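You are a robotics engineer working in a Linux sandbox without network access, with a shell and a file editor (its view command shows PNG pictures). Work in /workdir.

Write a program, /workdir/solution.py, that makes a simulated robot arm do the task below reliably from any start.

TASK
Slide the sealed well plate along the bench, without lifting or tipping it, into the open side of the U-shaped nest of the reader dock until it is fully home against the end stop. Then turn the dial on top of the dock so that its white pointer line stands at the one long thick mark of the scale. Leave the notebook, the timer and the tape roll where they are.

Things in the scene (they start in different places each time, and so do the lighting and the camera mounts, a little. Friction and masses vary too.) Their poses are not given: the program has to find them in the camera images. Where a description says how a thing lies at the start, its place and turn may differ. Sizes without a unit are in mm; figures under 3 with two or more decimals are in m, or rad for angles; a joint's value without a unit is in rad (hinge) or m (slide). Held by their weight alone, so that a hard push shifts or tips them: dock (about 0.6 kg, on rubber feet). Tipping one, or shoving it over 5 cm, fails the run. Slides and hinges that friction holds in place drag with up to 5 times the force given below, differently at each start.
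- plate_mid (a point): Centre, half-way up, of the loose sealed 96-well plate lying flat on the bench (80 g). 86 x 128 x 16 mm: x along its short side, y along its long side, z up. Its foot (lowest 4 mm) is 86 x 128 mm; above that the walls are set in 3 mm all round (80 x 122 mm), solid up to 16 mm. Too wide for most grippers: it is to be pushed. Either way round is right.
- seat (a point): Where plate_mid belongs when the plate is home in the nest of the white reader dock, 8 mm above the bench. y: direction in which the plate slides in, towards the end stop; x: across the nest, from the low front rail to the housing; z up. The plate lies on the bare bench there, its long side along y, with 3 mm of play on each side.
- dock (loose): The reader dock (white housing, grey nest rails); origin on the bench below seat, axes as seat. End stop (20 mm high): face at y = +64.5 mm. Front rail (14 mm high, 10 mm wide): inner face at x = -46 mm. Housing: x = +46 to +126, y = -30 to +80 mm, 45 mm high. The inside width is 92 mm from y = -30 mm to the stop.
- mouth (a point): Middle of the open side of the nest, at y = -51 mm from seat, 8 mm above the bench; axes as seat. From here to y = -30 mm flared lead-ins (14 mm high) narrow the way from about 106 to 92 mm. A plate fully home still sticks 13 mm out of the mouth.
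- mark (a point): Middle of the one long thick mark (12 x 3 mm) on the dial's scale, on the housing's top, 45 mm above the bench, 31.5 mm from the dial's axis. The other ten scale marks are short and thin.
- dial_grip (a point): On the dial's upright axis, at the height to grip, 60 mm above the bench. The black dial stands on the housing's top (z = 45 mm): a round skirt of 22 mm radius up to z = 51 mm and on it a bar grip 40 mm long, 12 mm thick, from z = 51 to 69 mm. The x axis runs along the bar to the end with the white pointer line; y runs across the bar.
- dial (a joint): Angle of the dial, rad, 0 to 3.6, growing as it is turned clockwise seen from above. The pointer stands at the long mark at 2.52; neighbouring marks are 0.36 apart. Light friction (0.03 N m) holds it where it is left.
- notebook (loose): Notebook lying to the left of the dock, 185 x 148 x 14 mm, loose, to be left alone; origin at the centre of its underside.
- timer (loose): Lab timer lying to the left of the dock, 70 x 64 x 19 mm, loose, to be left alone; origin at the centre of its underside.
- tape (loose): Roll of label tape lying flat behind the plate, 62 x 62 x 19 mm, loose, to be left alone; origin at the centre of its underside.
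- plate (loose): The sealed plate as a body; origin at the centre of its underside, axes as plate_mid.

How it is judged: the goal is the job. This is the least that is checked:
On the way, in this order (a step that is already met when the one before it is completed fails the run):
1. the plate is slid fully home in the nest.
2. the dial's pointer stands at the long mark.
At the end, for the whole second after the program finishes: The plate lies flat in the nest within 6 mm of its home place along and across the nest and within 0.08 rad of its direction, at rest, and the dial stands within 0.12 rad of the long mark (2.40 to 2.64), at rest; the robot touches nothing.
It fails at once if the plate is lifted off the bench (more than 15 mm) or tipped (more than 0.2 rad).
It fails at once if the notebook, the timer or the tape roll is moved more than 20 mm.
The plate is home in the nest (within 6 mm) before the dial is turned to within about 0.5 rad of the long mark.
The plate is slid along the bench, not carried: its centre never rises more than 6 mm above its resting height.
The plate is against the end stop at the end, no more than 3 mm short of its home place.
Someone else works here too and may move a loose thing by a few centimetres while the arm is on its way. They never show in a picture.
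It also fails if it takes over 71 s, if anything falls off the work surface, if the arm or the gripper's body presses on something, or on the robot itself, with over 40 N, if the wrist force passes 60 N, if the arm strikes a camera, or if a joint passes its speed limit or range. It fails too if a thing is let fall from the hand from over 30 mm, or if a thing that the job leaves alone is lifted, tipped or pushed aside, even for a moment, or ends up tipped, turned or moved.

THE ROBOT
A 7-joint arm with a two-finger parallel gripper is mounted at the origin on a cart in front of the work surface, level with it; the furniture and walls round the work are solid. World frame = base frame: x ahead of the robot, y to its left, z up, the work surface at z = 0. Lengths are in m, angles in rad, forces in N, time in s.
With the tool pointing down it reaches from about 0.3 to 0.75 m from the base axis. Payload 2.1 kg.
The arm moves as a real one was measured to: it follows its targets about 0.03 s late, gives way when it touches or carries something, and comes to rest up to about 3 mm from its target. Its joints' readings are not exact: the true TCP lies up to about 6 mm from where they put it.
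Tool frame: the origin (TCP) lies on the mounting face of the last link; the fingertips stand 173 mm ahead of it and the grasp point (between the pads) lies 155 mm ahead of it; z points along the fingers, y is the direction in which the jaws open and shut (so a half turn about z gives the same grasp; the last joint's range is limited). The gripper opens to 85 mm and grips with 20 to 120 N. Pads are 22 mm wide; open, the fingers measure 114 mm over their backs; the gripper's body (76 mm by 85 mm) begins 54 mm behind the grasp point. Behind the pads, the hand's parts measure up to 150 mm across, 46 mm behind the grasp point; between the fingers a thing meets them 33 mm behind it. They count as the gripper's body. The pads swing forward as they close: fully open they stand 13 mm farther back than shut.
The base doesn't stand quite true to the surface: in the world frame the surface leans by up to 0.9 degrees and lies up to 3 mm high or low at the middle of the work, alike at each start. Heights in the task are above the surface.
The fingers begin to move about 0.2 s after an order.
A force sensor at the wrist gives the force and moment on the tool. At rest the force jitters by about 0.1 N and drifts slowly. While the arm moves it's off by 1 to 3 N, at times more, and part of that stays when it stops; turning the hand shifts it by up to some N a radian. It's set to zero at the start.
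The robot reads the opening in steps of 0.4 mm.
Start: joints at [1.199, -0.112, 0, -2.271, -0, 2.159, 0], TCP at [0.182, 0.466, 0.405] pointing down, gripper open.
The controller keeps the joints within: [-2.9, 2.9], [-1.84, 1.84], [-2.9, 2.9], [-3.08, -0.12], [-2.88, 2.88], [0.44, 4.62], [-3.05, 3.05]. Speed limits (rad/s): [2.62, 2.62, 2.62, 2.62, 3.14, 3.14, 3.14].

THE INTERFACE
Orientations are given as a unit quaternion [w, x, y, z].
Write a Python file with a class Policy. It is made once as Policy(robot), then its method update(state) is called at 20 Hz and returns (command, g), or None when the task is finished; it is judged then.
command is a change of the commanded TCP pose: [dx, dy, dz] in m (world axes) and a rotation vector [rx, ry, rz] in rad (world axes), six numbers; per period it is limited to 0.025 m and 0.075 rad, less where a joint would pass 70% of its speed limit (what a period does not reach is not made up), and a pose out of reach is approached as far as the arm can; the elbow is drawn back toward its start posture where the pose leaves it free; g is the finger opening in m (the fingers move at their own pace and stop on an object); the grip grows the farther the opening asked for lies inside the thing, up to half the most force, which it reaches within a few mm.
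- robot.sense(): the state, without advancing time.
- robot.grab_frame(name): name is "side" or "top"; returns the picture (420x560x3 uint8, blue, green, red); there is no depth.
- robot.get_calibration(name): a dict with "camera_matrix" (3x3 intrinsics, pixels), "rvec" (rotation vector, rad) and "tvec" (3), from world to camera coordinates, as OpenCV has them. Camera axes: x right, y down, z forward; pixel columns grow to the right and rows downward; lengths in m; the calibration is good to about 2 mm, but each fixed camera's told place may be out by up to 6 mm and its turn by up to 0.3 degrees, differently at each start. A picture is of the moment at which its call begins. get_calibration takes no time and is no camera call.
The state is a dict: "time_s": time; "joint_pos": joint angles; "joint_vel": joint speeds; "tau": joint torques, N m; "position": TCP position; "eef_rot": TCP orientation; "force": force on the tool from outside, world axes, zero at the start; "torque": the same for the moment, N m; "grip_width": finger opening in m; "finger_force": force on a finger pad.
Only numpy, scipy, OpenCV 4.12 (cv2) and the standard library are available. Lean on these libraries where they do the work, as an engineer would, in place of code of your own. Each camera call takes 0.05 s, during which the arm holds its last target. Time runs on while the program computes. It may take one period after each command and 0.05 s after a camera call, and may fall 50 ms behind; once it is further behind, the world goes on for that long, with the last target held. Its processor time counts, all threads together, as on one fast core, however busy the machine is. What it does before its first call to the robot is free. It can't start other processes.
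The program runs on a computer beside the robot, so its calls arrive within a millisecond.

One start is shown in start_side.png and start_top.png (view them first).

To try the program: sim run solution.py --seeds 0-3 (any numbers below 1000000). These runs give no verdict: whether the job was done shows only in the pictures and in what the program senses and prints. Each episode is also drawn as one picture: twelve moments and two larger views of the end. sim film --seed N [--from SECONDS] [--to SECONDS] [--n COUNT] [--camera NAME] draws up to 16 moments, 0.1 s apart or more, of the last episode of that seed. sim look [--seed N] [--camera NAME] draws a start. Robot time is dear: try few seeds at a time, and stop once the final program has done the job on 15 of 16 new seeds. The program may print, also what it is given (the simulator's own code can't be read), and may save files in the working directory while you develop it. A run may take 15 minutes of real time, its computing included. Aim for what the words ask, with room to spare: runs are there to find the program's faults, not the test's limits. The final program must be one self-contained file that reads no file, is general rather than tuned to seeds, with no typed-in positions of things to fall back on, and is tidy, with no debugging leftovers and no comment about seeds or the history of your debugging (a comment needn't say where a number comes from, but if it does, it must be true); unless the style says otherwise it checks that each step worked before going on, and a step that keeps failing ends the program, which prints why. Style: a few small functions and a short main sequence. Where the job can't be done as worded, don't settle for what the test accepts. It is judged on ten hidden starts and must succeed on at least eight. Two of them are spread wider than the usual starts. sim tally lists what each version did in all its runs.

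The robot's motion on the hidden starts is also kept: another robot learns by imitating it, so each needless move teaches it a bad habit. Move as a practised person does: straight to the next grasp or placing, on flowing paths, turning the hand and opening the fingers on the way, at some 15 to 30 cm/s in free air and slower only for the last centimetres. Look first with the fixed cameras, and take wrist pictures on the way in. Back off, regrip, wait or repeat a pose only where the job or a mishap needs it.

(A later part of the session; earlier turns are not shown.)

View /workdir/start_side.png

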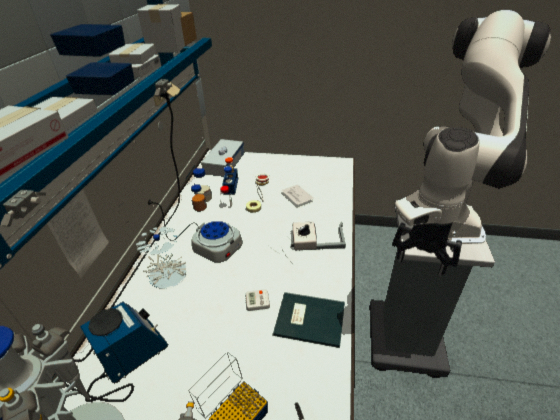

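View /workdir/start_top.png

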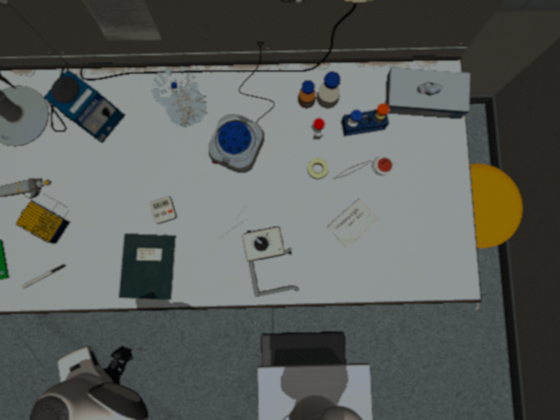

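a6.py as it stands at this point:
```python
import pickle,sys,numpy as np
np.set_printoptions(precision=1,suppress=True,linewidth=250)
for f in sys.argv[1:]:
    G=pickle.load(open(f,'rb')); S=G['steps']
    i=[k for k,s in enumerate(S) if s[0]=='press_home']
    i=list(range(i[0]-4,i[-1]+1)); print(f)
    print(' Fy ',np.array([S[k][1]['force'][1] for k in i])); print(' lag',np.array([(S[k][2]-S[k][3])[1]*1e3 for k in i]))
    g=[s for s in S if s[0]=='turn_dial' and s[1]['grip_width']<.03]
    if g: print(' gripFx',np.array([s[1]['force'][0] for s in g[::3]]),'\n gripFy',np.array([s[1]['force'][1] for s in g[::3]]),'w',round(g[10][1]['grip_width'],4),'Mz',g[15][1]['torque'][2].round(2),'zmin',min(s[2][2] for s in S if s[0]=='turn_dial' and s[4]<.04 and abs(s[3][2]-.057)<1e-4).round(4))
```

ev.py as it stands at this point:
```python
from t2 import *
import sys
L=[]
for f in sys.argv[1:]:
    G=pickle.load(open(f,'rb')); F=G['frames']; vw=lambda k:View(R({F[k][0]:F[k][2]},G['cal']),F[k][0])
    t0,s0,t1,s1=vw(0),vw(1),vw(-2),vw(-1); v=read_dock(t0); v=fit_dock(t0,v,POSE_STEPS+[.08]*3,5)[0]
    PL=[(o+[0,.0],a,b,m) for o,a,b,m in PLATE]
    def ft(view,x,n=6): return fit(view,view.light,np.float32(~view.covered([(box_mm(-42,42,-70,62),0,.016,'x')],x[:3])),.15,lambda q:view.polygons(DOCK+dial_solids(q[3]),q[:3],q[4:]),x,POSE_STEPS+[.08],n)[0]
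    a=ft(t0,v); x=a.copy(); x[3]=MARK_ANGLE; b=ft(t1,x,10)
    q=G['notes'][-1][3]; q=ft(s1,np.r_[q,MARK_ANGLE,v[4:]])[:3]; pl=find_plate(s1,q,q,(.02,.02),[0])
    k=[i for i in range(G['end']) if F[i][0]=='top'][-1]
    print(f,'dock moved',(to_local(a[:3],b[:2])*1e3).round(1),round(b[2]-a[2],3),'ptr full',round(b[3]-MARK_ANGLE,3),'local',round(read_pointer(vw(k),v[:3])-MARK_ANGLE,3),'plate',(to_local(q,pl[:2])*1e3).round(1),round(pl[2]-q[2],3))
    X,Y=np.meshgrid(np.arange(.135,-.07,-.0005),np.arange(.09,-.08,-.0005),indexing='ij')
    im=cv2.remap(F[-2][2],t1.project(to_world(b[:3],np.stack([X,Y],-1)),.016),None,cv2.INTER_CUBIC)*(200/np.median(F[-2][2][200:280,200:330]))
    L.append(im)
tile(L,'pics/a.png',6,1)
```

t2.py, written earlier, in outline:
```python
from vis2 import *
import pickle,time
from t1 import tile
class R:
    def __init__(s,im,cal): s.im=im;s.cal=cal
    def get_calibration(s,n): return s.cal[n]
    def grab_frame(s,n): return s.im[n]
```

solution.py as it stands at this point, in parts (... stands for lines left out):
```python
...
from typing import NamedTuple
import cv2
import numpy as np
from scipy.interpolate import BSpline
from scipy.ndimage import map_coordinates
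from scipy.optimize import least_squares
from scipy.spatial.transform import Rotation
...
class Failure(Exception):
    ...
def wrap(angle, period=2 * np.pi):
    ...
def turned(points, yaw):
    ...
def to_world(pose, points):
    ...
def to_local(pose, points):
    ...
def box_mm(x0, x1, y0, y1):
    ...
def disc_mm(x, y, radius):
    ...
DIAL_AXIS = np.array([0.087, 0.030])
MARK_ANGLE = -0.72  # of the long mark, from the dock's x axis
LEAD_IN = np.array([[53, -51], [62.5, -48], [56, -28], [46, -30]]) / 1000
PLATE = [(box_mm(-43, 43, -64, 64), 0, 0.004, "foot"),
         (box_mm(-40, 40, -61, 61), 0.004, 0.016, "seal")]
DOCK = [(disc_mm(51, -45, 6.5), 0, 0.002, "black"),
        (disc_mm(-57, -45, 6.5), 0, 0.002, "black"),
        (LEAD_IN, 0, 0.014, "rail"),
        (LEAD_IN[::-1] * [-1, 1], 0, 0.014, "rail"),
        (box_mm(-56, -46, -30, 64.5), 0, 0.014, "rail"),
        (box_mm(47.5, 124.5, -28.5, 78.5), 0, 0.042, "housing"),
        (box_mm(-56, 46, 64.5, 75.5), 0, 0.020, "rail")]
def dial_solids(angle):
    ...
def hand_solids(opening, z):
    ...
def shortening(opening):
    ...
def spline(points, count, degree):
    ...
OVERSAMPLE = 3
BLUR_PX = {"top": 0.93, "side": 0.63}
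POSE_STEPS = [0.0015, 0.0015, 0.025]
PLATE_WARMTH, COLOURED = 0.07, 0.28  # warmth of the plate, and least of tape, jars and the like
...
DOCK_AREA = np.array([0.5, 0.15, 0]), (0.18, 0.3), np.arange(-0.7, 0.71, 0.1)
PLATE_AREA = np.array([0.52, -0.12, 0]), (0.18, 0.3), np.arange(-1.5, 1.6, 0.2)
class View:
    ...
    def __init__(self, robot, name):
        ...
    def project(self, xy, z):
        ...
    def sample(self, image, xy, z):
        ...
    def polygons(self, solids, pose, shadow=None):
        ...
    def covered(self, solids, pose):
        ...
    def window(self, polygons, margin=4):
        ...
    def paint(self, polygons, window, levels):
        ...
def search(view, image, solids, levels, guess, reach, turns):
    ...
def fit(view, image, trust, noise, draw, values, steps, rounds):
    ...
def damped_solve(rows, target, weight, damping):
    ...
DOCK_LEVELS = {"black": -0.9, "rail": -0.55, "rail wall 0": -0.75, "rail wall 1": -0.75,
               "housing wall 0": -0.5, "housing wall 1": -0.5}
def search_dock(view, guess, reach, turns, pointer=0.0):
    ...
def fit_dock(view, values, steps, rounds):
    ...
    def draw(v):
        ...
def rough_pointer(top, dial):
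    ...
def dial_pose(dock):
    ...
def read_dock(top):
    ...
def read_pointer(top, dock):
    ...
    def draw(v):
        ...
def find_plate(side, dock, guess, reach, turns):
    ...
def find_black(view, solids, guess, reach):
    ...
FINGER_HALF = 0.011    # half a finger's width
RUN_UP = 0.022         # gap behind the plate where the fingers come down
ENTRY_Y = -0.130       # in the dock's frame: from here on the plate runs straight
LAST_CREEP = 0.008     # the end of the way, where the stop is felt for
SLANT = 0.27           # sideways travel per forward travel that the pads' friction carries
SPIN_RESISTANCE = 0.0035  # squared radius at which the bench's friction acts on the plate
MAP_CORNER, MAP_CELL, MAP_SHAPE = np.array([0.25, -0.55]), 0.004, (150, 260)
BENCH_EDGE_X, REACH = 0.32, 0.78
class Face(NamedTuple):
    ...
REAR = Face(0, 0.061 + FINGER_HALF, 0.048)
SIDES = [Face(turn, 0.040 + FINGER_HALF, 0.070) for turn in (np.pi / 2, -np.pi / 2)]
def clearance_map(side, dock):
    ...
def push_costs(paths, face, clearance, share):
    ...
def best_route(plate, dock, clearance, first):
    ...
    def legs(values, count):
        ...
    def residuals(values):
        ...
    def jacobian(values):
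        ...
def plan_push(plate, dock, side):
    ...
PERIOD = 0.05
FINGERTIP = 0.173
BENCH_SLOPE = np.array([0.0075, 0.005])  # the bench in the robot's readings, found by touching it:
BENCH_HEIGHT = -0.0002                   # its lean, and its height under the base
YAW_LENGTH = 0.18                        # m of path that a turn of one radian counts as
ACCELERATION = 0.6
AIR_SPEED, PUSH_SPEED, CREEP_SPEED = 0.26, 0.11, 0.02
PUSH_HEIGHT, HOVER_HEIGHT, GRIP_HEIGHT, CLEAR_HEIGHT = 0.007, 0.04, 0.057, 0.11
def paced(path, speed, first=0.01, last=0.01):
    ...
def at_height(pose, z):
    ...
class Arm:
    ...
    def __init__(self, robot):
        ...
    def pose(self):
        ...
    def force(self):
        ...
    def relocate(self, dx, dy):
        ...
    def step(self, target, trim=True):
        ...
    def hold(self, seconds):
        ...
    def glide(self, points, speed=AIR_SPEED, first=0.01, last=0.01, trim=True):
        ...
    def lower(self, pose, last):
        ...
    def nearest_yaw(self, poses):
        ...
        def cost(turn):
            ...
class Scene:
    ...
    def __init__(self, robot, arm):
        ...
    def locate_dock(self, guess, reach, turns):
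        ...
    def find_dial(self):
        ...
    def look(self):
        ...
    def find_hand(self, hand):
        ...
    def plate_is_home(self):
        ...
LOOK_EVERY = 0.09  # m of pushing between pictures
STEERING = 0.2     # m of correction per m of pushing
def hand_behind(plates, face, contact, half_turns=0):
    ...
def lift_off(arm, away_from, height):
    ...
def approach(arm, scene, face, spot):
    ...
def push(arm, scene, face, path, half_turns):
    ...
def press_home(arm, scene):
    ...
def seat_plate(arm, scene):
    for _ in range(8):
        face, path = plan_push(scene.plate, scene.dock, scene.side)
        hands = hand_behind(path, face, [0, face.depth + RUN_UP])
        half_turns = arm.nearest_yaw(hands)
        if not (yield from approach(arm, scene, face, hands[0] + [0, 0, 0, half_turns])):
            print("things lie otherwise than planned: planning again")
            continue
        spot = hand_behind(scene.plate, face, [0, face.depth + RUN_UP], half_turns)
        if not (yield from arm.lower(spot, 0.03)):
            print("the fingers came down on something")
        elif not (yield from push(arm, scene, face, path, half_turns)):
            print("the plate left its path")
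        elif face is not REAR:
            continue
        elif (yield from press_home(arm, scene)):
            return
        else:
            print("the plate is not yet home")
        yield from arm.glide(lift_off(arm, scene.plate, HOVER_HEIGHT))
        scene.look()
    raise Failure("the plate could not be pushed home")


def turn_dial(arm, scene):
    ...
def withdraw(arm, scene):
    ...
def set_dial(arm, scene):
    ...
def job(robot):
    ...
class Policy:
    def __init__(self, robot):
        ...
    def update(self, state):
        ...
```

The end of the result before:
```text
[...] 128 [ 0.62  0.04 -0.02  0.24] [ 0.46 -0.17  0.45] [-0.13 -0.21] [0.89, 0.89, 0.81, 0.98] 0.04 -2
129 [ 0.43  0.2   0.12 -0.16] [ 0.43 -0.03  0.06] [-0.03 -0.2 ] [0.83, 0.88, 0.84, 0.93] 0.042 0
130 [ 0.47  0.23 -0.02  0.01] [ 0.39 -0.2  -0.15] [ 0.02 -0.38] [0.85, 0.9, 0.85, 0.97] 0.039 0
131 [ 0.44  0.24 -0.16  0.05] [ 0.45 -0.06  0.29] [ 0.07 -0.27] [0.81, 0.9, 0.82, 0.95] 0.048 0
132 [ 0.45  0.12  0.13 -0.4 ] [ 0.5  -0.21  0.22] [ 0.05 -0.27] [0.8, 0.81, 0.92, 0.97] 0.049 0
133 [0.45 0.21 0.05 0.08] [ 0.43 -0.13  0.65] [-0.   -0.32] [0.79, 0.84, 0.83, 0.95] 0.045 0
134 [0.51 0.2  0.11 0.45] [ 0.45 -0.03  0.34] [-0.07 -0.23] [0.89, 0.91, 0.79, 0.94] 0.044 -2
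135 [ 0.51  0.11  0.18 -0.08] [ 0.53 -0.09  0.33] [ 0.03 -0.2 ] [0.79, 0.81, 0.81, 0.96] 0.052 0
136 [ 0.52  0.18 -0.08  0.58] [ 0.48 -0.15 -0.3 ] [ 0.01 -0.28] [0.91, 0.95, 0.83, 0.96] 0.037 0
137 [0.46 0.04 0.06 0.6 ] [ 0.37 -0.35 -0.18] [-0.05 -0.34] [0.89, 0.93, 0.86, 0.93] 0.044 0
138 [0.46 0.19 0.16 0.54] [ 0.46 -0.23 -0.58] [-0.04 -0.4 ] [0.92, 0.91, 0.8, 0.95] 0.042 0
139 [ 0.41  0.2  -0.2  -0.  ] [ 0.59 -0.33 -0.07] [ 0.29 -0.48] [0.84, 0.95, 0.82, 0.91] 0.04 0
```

```bash
cd /workdir; sim run dbg.py --seeds 11,101,117,132 > out.txt; grep -v "drawn\|turn_dial\|withdraw" out.txt
cp dbg.py fake.py; sed -i 's/        spot = hand_behind(scene.plate, face, \[0, face.depth + RUN_UP\], half_turns)/        FK[0]+=1; spot = hand_behind(scene.plate, face, [0.035*(FK[0]==1), face.depth + RUN_UP], half_turns); scene.plate=np.r_[to_world(scene.plate,[-0.035*(FK[0]==1),0]),scene.plate[2]]/' fake.py; cat >> fake.py <<'E'
FK=[0]
_i=Scene.__init__
def i(s,*a):
    _i(s,*a); s.dock=s.dock+[.02,.02,.12]; s.landmark=s.landmark+[.02,.03]
Scene.__init__=i
E
sim run fake.py --seeds 12 | tee -a out.txt | grep -v "drawn\|turn_dial\|withdraw"; python3 a6.py $(grep -o 'data/r.*pk' out.txt); python3 ev.py $(grep -o 'data/r.*pk' out.txt)
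```

View /workdir/pics/a.png

```text
seed 11: ran (16.43 s, 0.13 s of it while the program computed)
  peaks (forces smoothed over 0.04 s; joint_speed as a share of its limit): {'wrist_N': 5.92, 'joint_speed': 0.39}
  printed:
         look approach True dplate [-0. -0.  6.] inhand [-0.2 92.2] indock [  80.9 -273.1] 0.261 doff -0.6 54ms
       3.48 approach True off [ 8.4 -4.7  0. ] 
         look push True dplate [ -2. -10.  11.] inhand [-5.3 66.4] indock [  54.  -229.8] 0.582 doff -0.9 89ms
         look push True dplate [ 2. -1. 81.] inhand [-6.8 67.6] indock [   6.5 -145.7] 0.204 doff 2.3 94ms
         look push True dplate [-0. -2. 87.] inhand [-3.6 69.4] indock [  0.  -94.1] 0.087 doff -2.0 95ms
       7.68 push True off [ 7.8 -4.7  0. ] 0
         look press_home True dplate [-0. -1.  2.] inhand [-4.1 65.9] indock [ 0.  -0.6] 0.002 doff 0.8 102ms
       8.43 press_home True off [ 8.6 -9.8  0. ] 
         look  True dplate [ 1.  1. -5.] inhand [66.3 32.9] indock [0.5 0.5] -0.003 doff -2.1 85ms
    the pointer stands -0.110 rad past the long mark
    done: the plate is home and the dial is set
    data/r7854.pk
seed 101: ran (12.67 s, 0.22 s of it while the program computed)
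  peaks (forces smoothed over 0.04 s; joint_speed as a share of its limit): {'wrist_N': 2.63, 'joint_speed': 0.46}
  printed:
         look approach True dplate [ 0. -0. -2.] inhand [73.9 -2.3] indock [   1.  -155.1] 0.295 doff -1.3 40ms
       3.21 approach True off [-0.7 -6.2  0. ] 
       4.36 push True off [-0.7 -6.2  0. ] -1.5707963267948966
         look approach True dplate [1. 1. 6.] inhand [ 1.6 95.6] indock [   7.8 -150.1] 0.21 doff -0.3 88ms
       6.26 approach True off [-1.  -6.2  0. ] 
         look push False dplate [  9.  -6. -17.] inhand [ 6.9 69. ] indock [   8.4 -113.5] 0.001 doff 1.6 261ms
       7.96 push False off [ 0.6 -6.2  0. ] 0
    the plate left its path
         look  False dplate [-0.  8. 18.] inhand [ 7.5 78.6] indock [   8.5 -113.3] 0.028 doff -1.2 265ms
    stopped: there is no room to push the plate towards the nest
    data/r7349.pk
seed 117: ran (10.42 s, 0.27 s of it while the program computed)
  peaks (forces smoothed over 0.04 s; joint_speed as a share of its limit): {'wrist_N': 1.65, 'joint_speed': 0.38}; upsets: ['plate was moved 29 mm at 2.4 s']
  printed:
         look approach True dplate [13. 25. -3.] inhand [81.9 28.2] indock [-172.3 -117.7] -0.258 doff -4.4 45ms
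       3.43 approach False off [-4.6  3.7  0. ] 
    things lie otherwise than planned: planning again
         look approach True dplate [1. 1. 5.] inhand [74.5 -0.3] indock [-171.6 -117.1] -0.253 doff -0.1 49ms
       3.88 approach True off [-4.7  3.7  0. ] 
       5.98 push True off [-4.7  3.7  0. ] -1.5707963267948966
    stopped: there is no room to push the plate towards the nest
    data/r2747.pk
seed 132: ran (17.04 s, 0.14 s of it while the program computed)
  peaks (forces smoothed over 0.04 s; joint_speed as a share of its limit): {'wrist_N': 3.25, 'joint_speed': 0.48}
  printed:
         look approach True dplate [ 1. -0. -0.] inhand [ 0.5 91.5] indock [  54.4 -255.3] 0.063 doff -1.7 37ms
       3.99 approach True off [-5.2  2.1  0. ] 
         look push True dplate [  1. -12.  -7.] inhand [-4.7 62.8] indock [  48.  -233.5] 0.314 doff -1.4 97ms
         look push True dplate [ 2.  1. 30.] inhand [-6.5 65.6] indock [   5.9 -144.3] 0.142 doff 2.1 88ms
         look push True dplate [ 1. -2. 39.] inhand [-5.3 65.7] indock [  0.7 -94.1] 0.039 doff -0.4 100ms
       7.89 push True off [-4.9  2.1  0. ] 0
         look press_home True dplate [-1.  1. -4.] inhand [-6.6 64.9] indock [-1.1  1.4] -0.004 doff 0.5 102ms
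       8.64 press_home True off [-4.4 -5.9  0. ] 
         look  True dplate [  2.   0. -25.] inhand [ 79.1 -23.8] indock [1.1 1. ] -0.029 doff 2.8 95ms
    the pointer stands -0.036 rad past the long mark
    done: the plate is home and the dial is set
    data/r0365.pk
4 run
seed 12: ran (24.71 s, 0.11 s of it while the program computed)
  peaks (forces smoothed over 0.04 s; joint_speed as a share of its limit): {'wrist_N': 4.46, 'joint_speed': 0.48}
  printed:
         look approach False dplate [ 1.  1. -6.] inhand [-2.  92.2] indock [ 146.4 -344.5] -0.056 doff 2.1 271ms
       3.76 approach False off [ 3.  -4.9  0. ] 
    things lie otherwise than planned: planning again
         look approach True dplate [-1.  1. -7.] inhand [-2.8 93.6] indock [ 145.8 -344. ] -0.063 doff -1.0 97ms
       3.91 approach True off [ 2.  -4.9  0. ] 
         look push True dplate [  39.   21. -185.] inhand [47.  71.2] indock [ 149.6 -242.8] 0.479 doff -1.9 99ms
       6.16 push False off [ 0.  -4.9  0. ] 0
    the plate left its path
         look  True dplate [-1.  5. 14.] inhand [34.5 86.7] indock [ 147.7 -237.8] 0.494 doff 0.1 100ms
         look approach True dplate [ 0. -2. -3.] inhand [-74.8  -1.2] indock [ 148.5 -240.2] 0.49 doff 2.1 82ms
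       8.46 approach True off [ 2.3 -4.9  0. ] 
      10.61 push True off [ 2.3 -4.9  0. ] 1.5707963267948966
         look approach True dplate [-3.  2. 24.] inhand [ 0.4 97. ] indock [  35.1 -258.5] 0.295 doff -1.3 110ms
      12.51 approach True off [ 0.9 -4.9  0. ] 
         look push True dplate [-2. -2.  3.] inhand [-2.5 74.8] indock [  26.4 -230.6] 0.294 doff -0.6 85ms
         look push True dplate [-1. -3. 12.] inhand [-5.9 74.3] indock [   1.1 -149. ] 0.054 doff 1.5 99ms
         look push True dplate [-1. -4.  8.] inhand [-4.7 73.7] indock [ -0.4 -96.1] 0.008 doff -0.5 109ms
      15.96 push True off [ 1.3 -4.9  0. ] 0
         look press_home True dplate [-1. -1. 11.] inhand [-6.7 71. ] indock [-1.  -1.1] 0.011 doff 1.2 95ms
      16.66 press_home True off [ 2.5 -4.4  0. ] 
         look  True dplate [  1.  -1. -19.] inhand [86.1 20.1] indock [ 0.3 -1.5] -0.008 doff -3.7 109ms
    the pointer stands +0.001 rad past the long mark
    done: the plate is home and the dial is set
    data/r1352.pk
1 run
data/r7854.pk
 Fy  [-0.6 -0.1  0.8  1.3  1.1  0.7 -0.1 -0.2 -0.6 -0.3  0.2 -0.7 -0.3 -0.5 -0.3 -0.7 -2.9 -1.8]
 lag [-4.  -3.4 -2.  -0.   1.4  1.5  0.5 -0.5 -1.2 -1.5 -1.3 -1.1 -0.9 -0.9 -0.9 -1.  -1.3 -1.3]
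 gripFx [ 0.3 -0.2  0.7 -1.9 -2.4 -0.5 -2.  -1.8 -1.4  0.3] 
 gripFy [ 0.2  0.1  0.8  0.4 -0.3 -0.7 -0.9 -0.2 -0.7 -0.2] w 0.0101 Mz 0.13 zmin 0.0544
data/r7854.pk dock moved [0.4 0. ] 0.0 ptr full 0.068 local 0.099 plate [-1.3  1.1] 0.028
Traceback (most recent call last):
  File "/workdir/a6.py", line 6, in <module>
    i=list(range(i[0]-4,i[-1]+1)); print(f)
                 ~^^^
IndexError: list index out of range
Traceback (most recent call last):
  File "/workdir/ev.py", line 12, in <module>
    print(f,'dock moved',(to_local(a[:3],b[:2])*1e3).round(1),round(b[2]-a[2],3),'ptr full',round(b[3]-MARK_ANGLE,3),'local',round(read_pointer(vw(k),v[:3])-MARK_ANGLE,3),'plate',(to_local(q,pl[:2])*1e3).round(1),round(pl[2]-q[2],3))
                                                                                                                                                                                               ~~^^^^
TypeError: 'NoneType' object is not subscriptable
```

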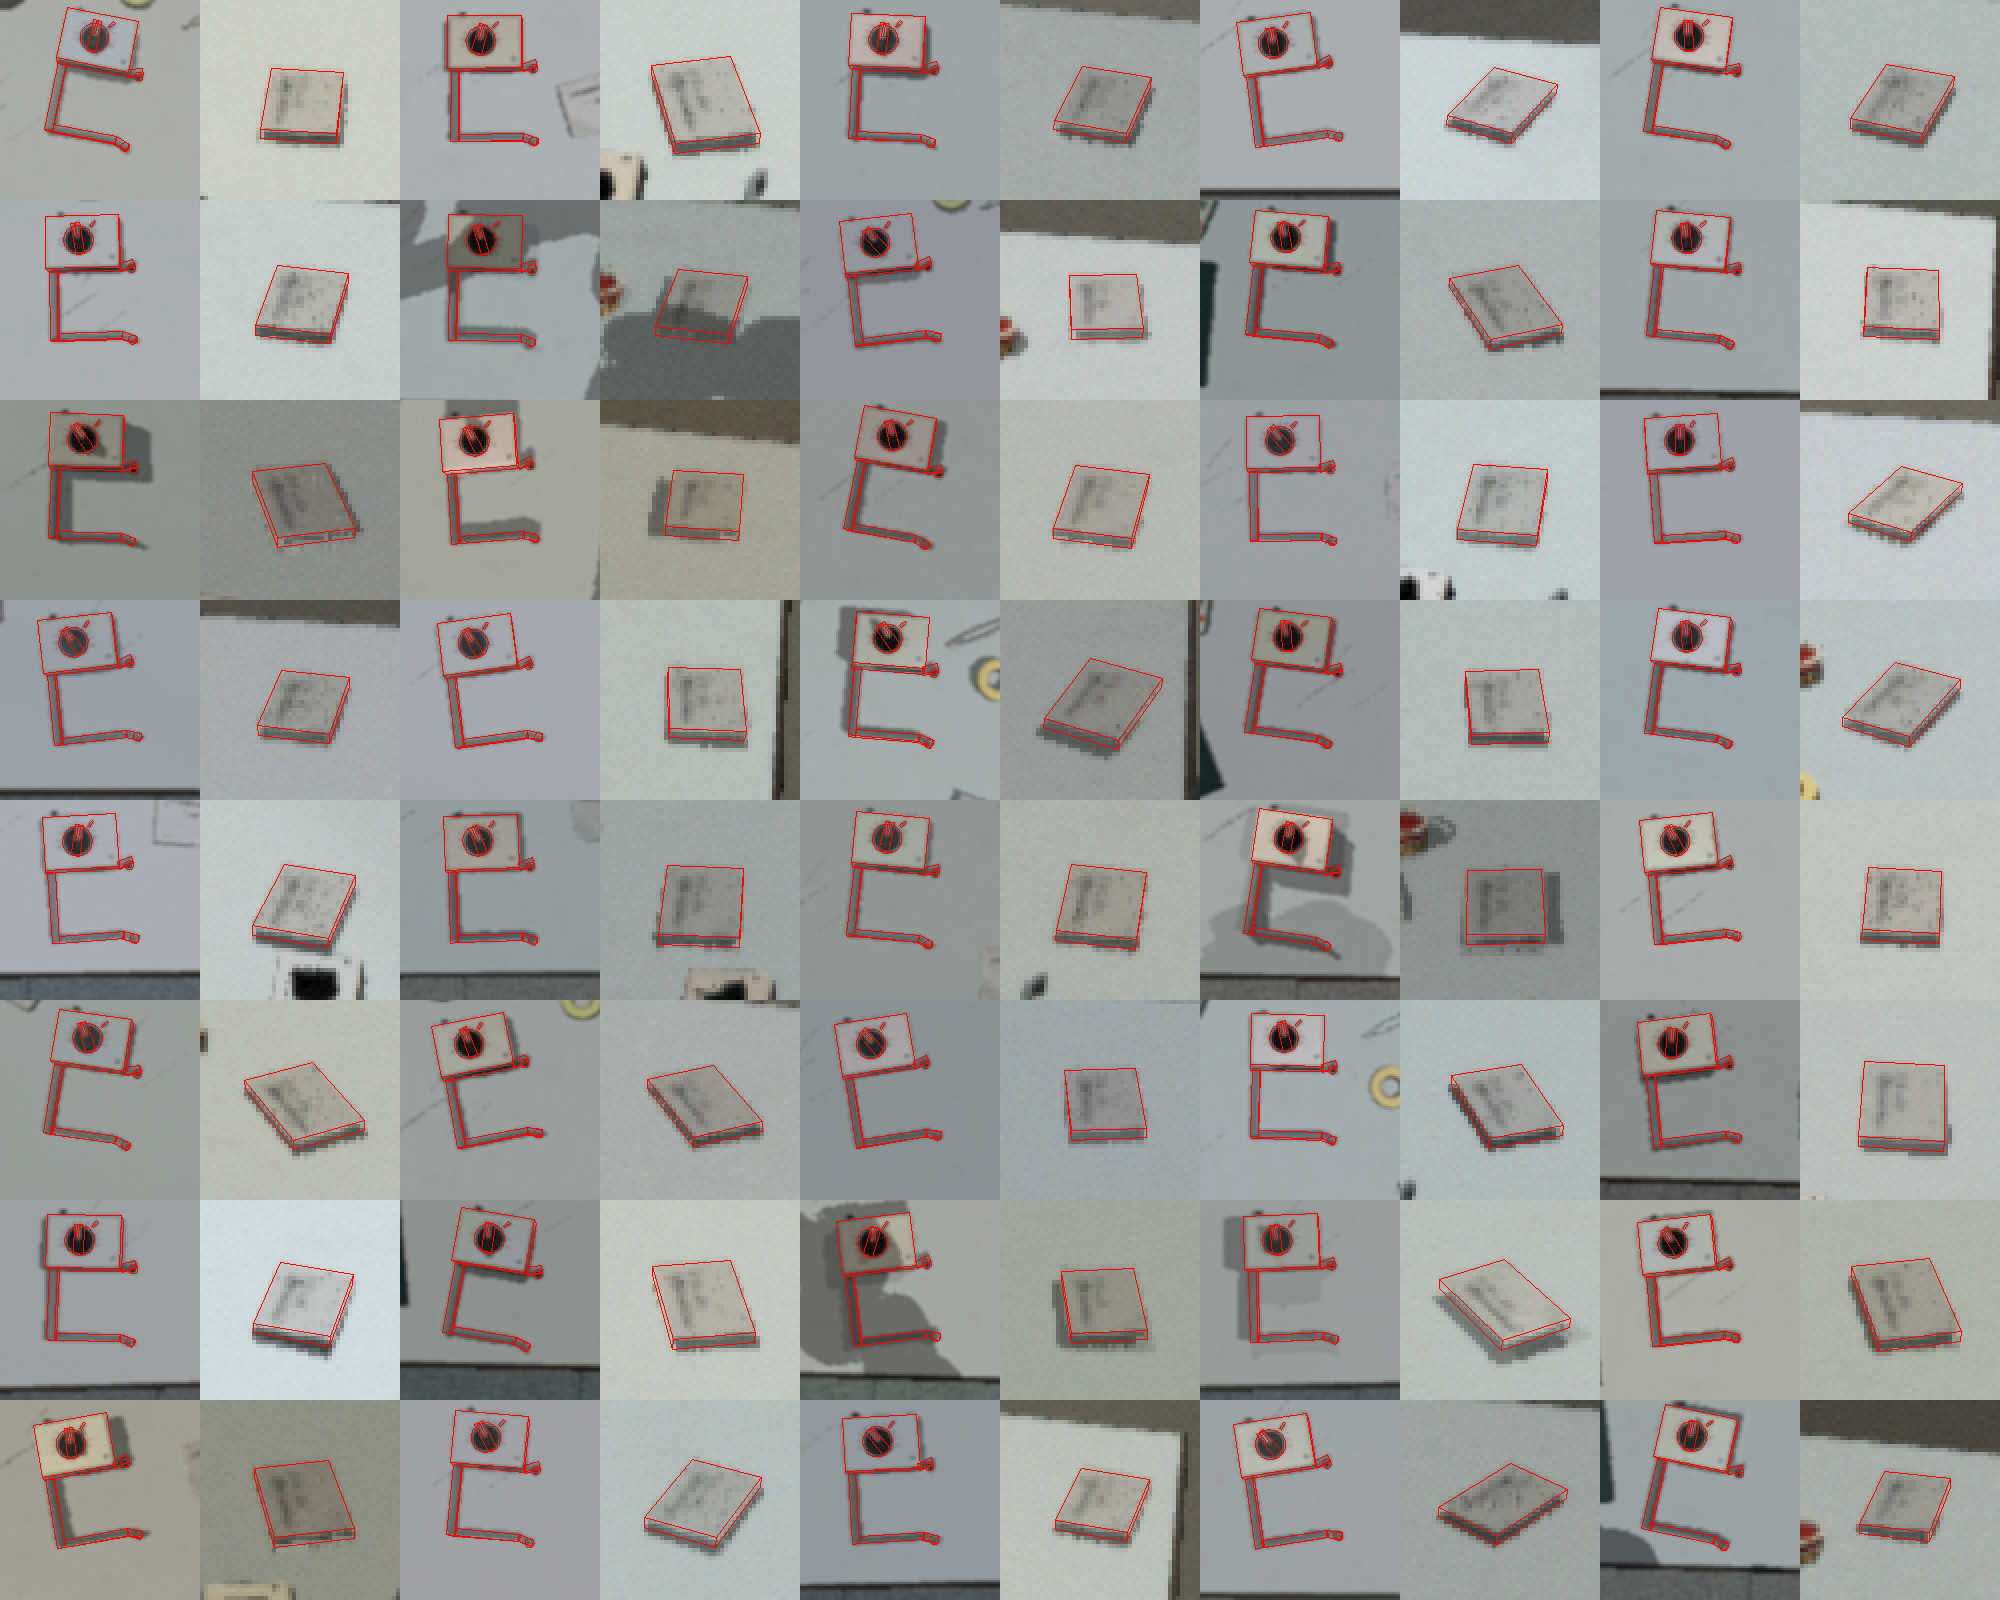

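```bash
cd /workdir; cat > a14.py <<'E'
from t2 import *
import sys,glob,vis2
L=[]
for f in ('7349','2747'):
    G=pickle.load(open(f'data/r{f}.pk','rb')); F=G['frames']
    for k,h,pl,dock,ptr,op in G['notes']:
        v=View(R({'side':F[k][2]},G['cal']),'side'); L.append(over(v,F[k][2],PLATE[1:],pl,45,4))
    t=View(R({'top':F[-2][2]},G['cal']),'top'); L.append(over(t,F[-2][2],[],np.r_[to_world(dock,[0,-.08]),0],60,3))
    k,h,pl,dock,ptr,op=G['notes'][1]; v=View(R({'side':F[k][2]},G['cal']),'side'); cl=clearance_map(v,dock); L.append(np.dstack([cv2.resize(np.clip(cl[::-1,::-1][:130,50:180]*3000+60,0,255),(360,360))]*3))
    for i in range(3):
        r=[best_route(pl,dock,cl,fa) for fa in [None]+SIDES]
        print(f,to_local(dock,pl[:2]),pl[2]-dock[2],[(round(a[0],4),round(a[1],4)) for a in r])
        b=min(r[1:],key=lambda a:a[0]); pl=b[3][-1]
tile(L,'pics/a.png',6,1)
for f in sorted(glob.glob('data/r*.pk')):
    G=pickle.load(open(f,'rb')); o=[]
    for k,h,pl,dock,ptr,op in G['notes'][:-1]:
        v=View(R({'side':G['frames'][k][2]},G['cal']),'side'); e=find_black(v,hand_solids(op,h[2]),h[[0,1,3]],(.02,.025))
        y=wrap(h[3]-np.pi/2,np.pi)
        if op<.06: o.append('%s%3.0f (%3.0f)|'%('H' if h[2]>.02 else ' ',(e-h[:2])[1]*1e3,to_local(np.r_[h[:2],y],pl[:2])[1]*1e3-72))
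    print(f,*o)
E
python3 a14.py
```

View /workdir/pics/a.png

```text
7349 [ 0.0078 -0.1501] 0.20989695442740652 [(np.float64(0.0001), np.float64(0.0)), (np.float64(0.0001), np.float64(0.0002)), (np.float64(0.0005), np.float64(0.0014))]
7349 [ 0.0016 -0.1529] 0.12225187806048249 [(np.float64(0.0001), np.float64(0.0)), (np.float64(0.0001), np.float64(0.0002)), (np.float64(0.0), np.float64(0.0))]
7349 [ 0.0038 -0.1521] 0.09209986695486971 [(np.float64(0.0), np.float64(0.0)), (np.float64(0.0), np.float64(0.0001)), (np.float64(0.0001), np.float64(0.0001))]
2747 [-0.1716 -0.1171] -0.2532760695125038 [(np.float64(17.7613), np.float64(0.7042)), (np.float64(1.8629), np.float64(0.1182)), (np.float64(0.3168), np.float64(0.0014))]
2747 [-0.0305 -0.1673] -0.05391680018397921 [(np.float64(3.4078), np.float64(0.2835)), (np.float64(2.5365), np.float64(0.1105)), (np.float64(2.406), np.float64(0.1336))]
2747 [ 0.0491 -0.159 ] 0.04174150150807613 [(np.float64(3.9765), np.float64(0.3497)), (np.float64(1.633), np.float64(0.089)), (np.float64(0.5937), np.float64(0.0558))]
data/r0365.pk H-14 ( 19)|  -13 ( -9)|  -17 ( -6)|  -18 ( -6)|  -16 ( -7)|
data/r1278.pk H -4 ( 21)|   -4 (  3)|   -4 (  3)|   -3 ( -2)|
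data/r1352.pk H -9 ( 20)| H-10 ( 22)|   -4 ( -0)| H -4 (  7)| H -6 ( 25)|   -5 (  3)|   -6 (  2)|   -8 (  2)|   -4 ( -1)|
data/r1969.pk H  0 ( 23)|   -1 (  8)|   -2 (  6)|   -2 (  4)|
data/r2389.pk H -3 ( 24)|   -3 (  2)|   -2 (  2)|   -2 ( -3)|
data/r2747.pk
data/r6335.pk H-10 ( 24)|  -10 (  0)|   -9 (  0)|   -8 ( -3)|
data/r7146.pk H-20 ( 39)| H-21 ( 17)|  -19 ( -5)|  -18 ( -6)|  -17 ( -6)|  -15 ( -6)|  -14 (-10)|
data/r7349.pk H-13 ( 24)|  -14 ( -3)|
data/r7426.pk H  2 ( 20)|   -6 (  4)|   -5 (  4)|   -6 (  4)|   -5 (  4)|   -3 (  5)|   -3 (  4)|
data/r7428.pk H  3 ( 22)|   -2 (  7)|   -4 (  6)|   -4 (  4)|   -3 (  5)|   -3 (  1)|
data/r7854.pk H-12 ( 20)|  -10 ( -6)|  -10 ( -4)|  -10 ( -3)|   -8 ( -6)|
data/r8262.pk H-12 ( 21)|  -10 ( -4)|  -10 ( -3)|  -11 ( -1)|  -11 ( -2)|  -10 ( -3)|
data/r8624.pk H-21 ( 19)|  -18 ( -6)|  -18 ( -7)|  -16 ( -9)|
data/r9093.pk H 10 ( 18)| H  8 ( 23)|    2 (  5)|    3 (  5)|    2 (  3)|    1 (  1)|
data/r9848.pk H -5 ( 21)|   -9 ( -0)|   -9 (  1)|   -9 (  2)|   -9 ( -6)|
```

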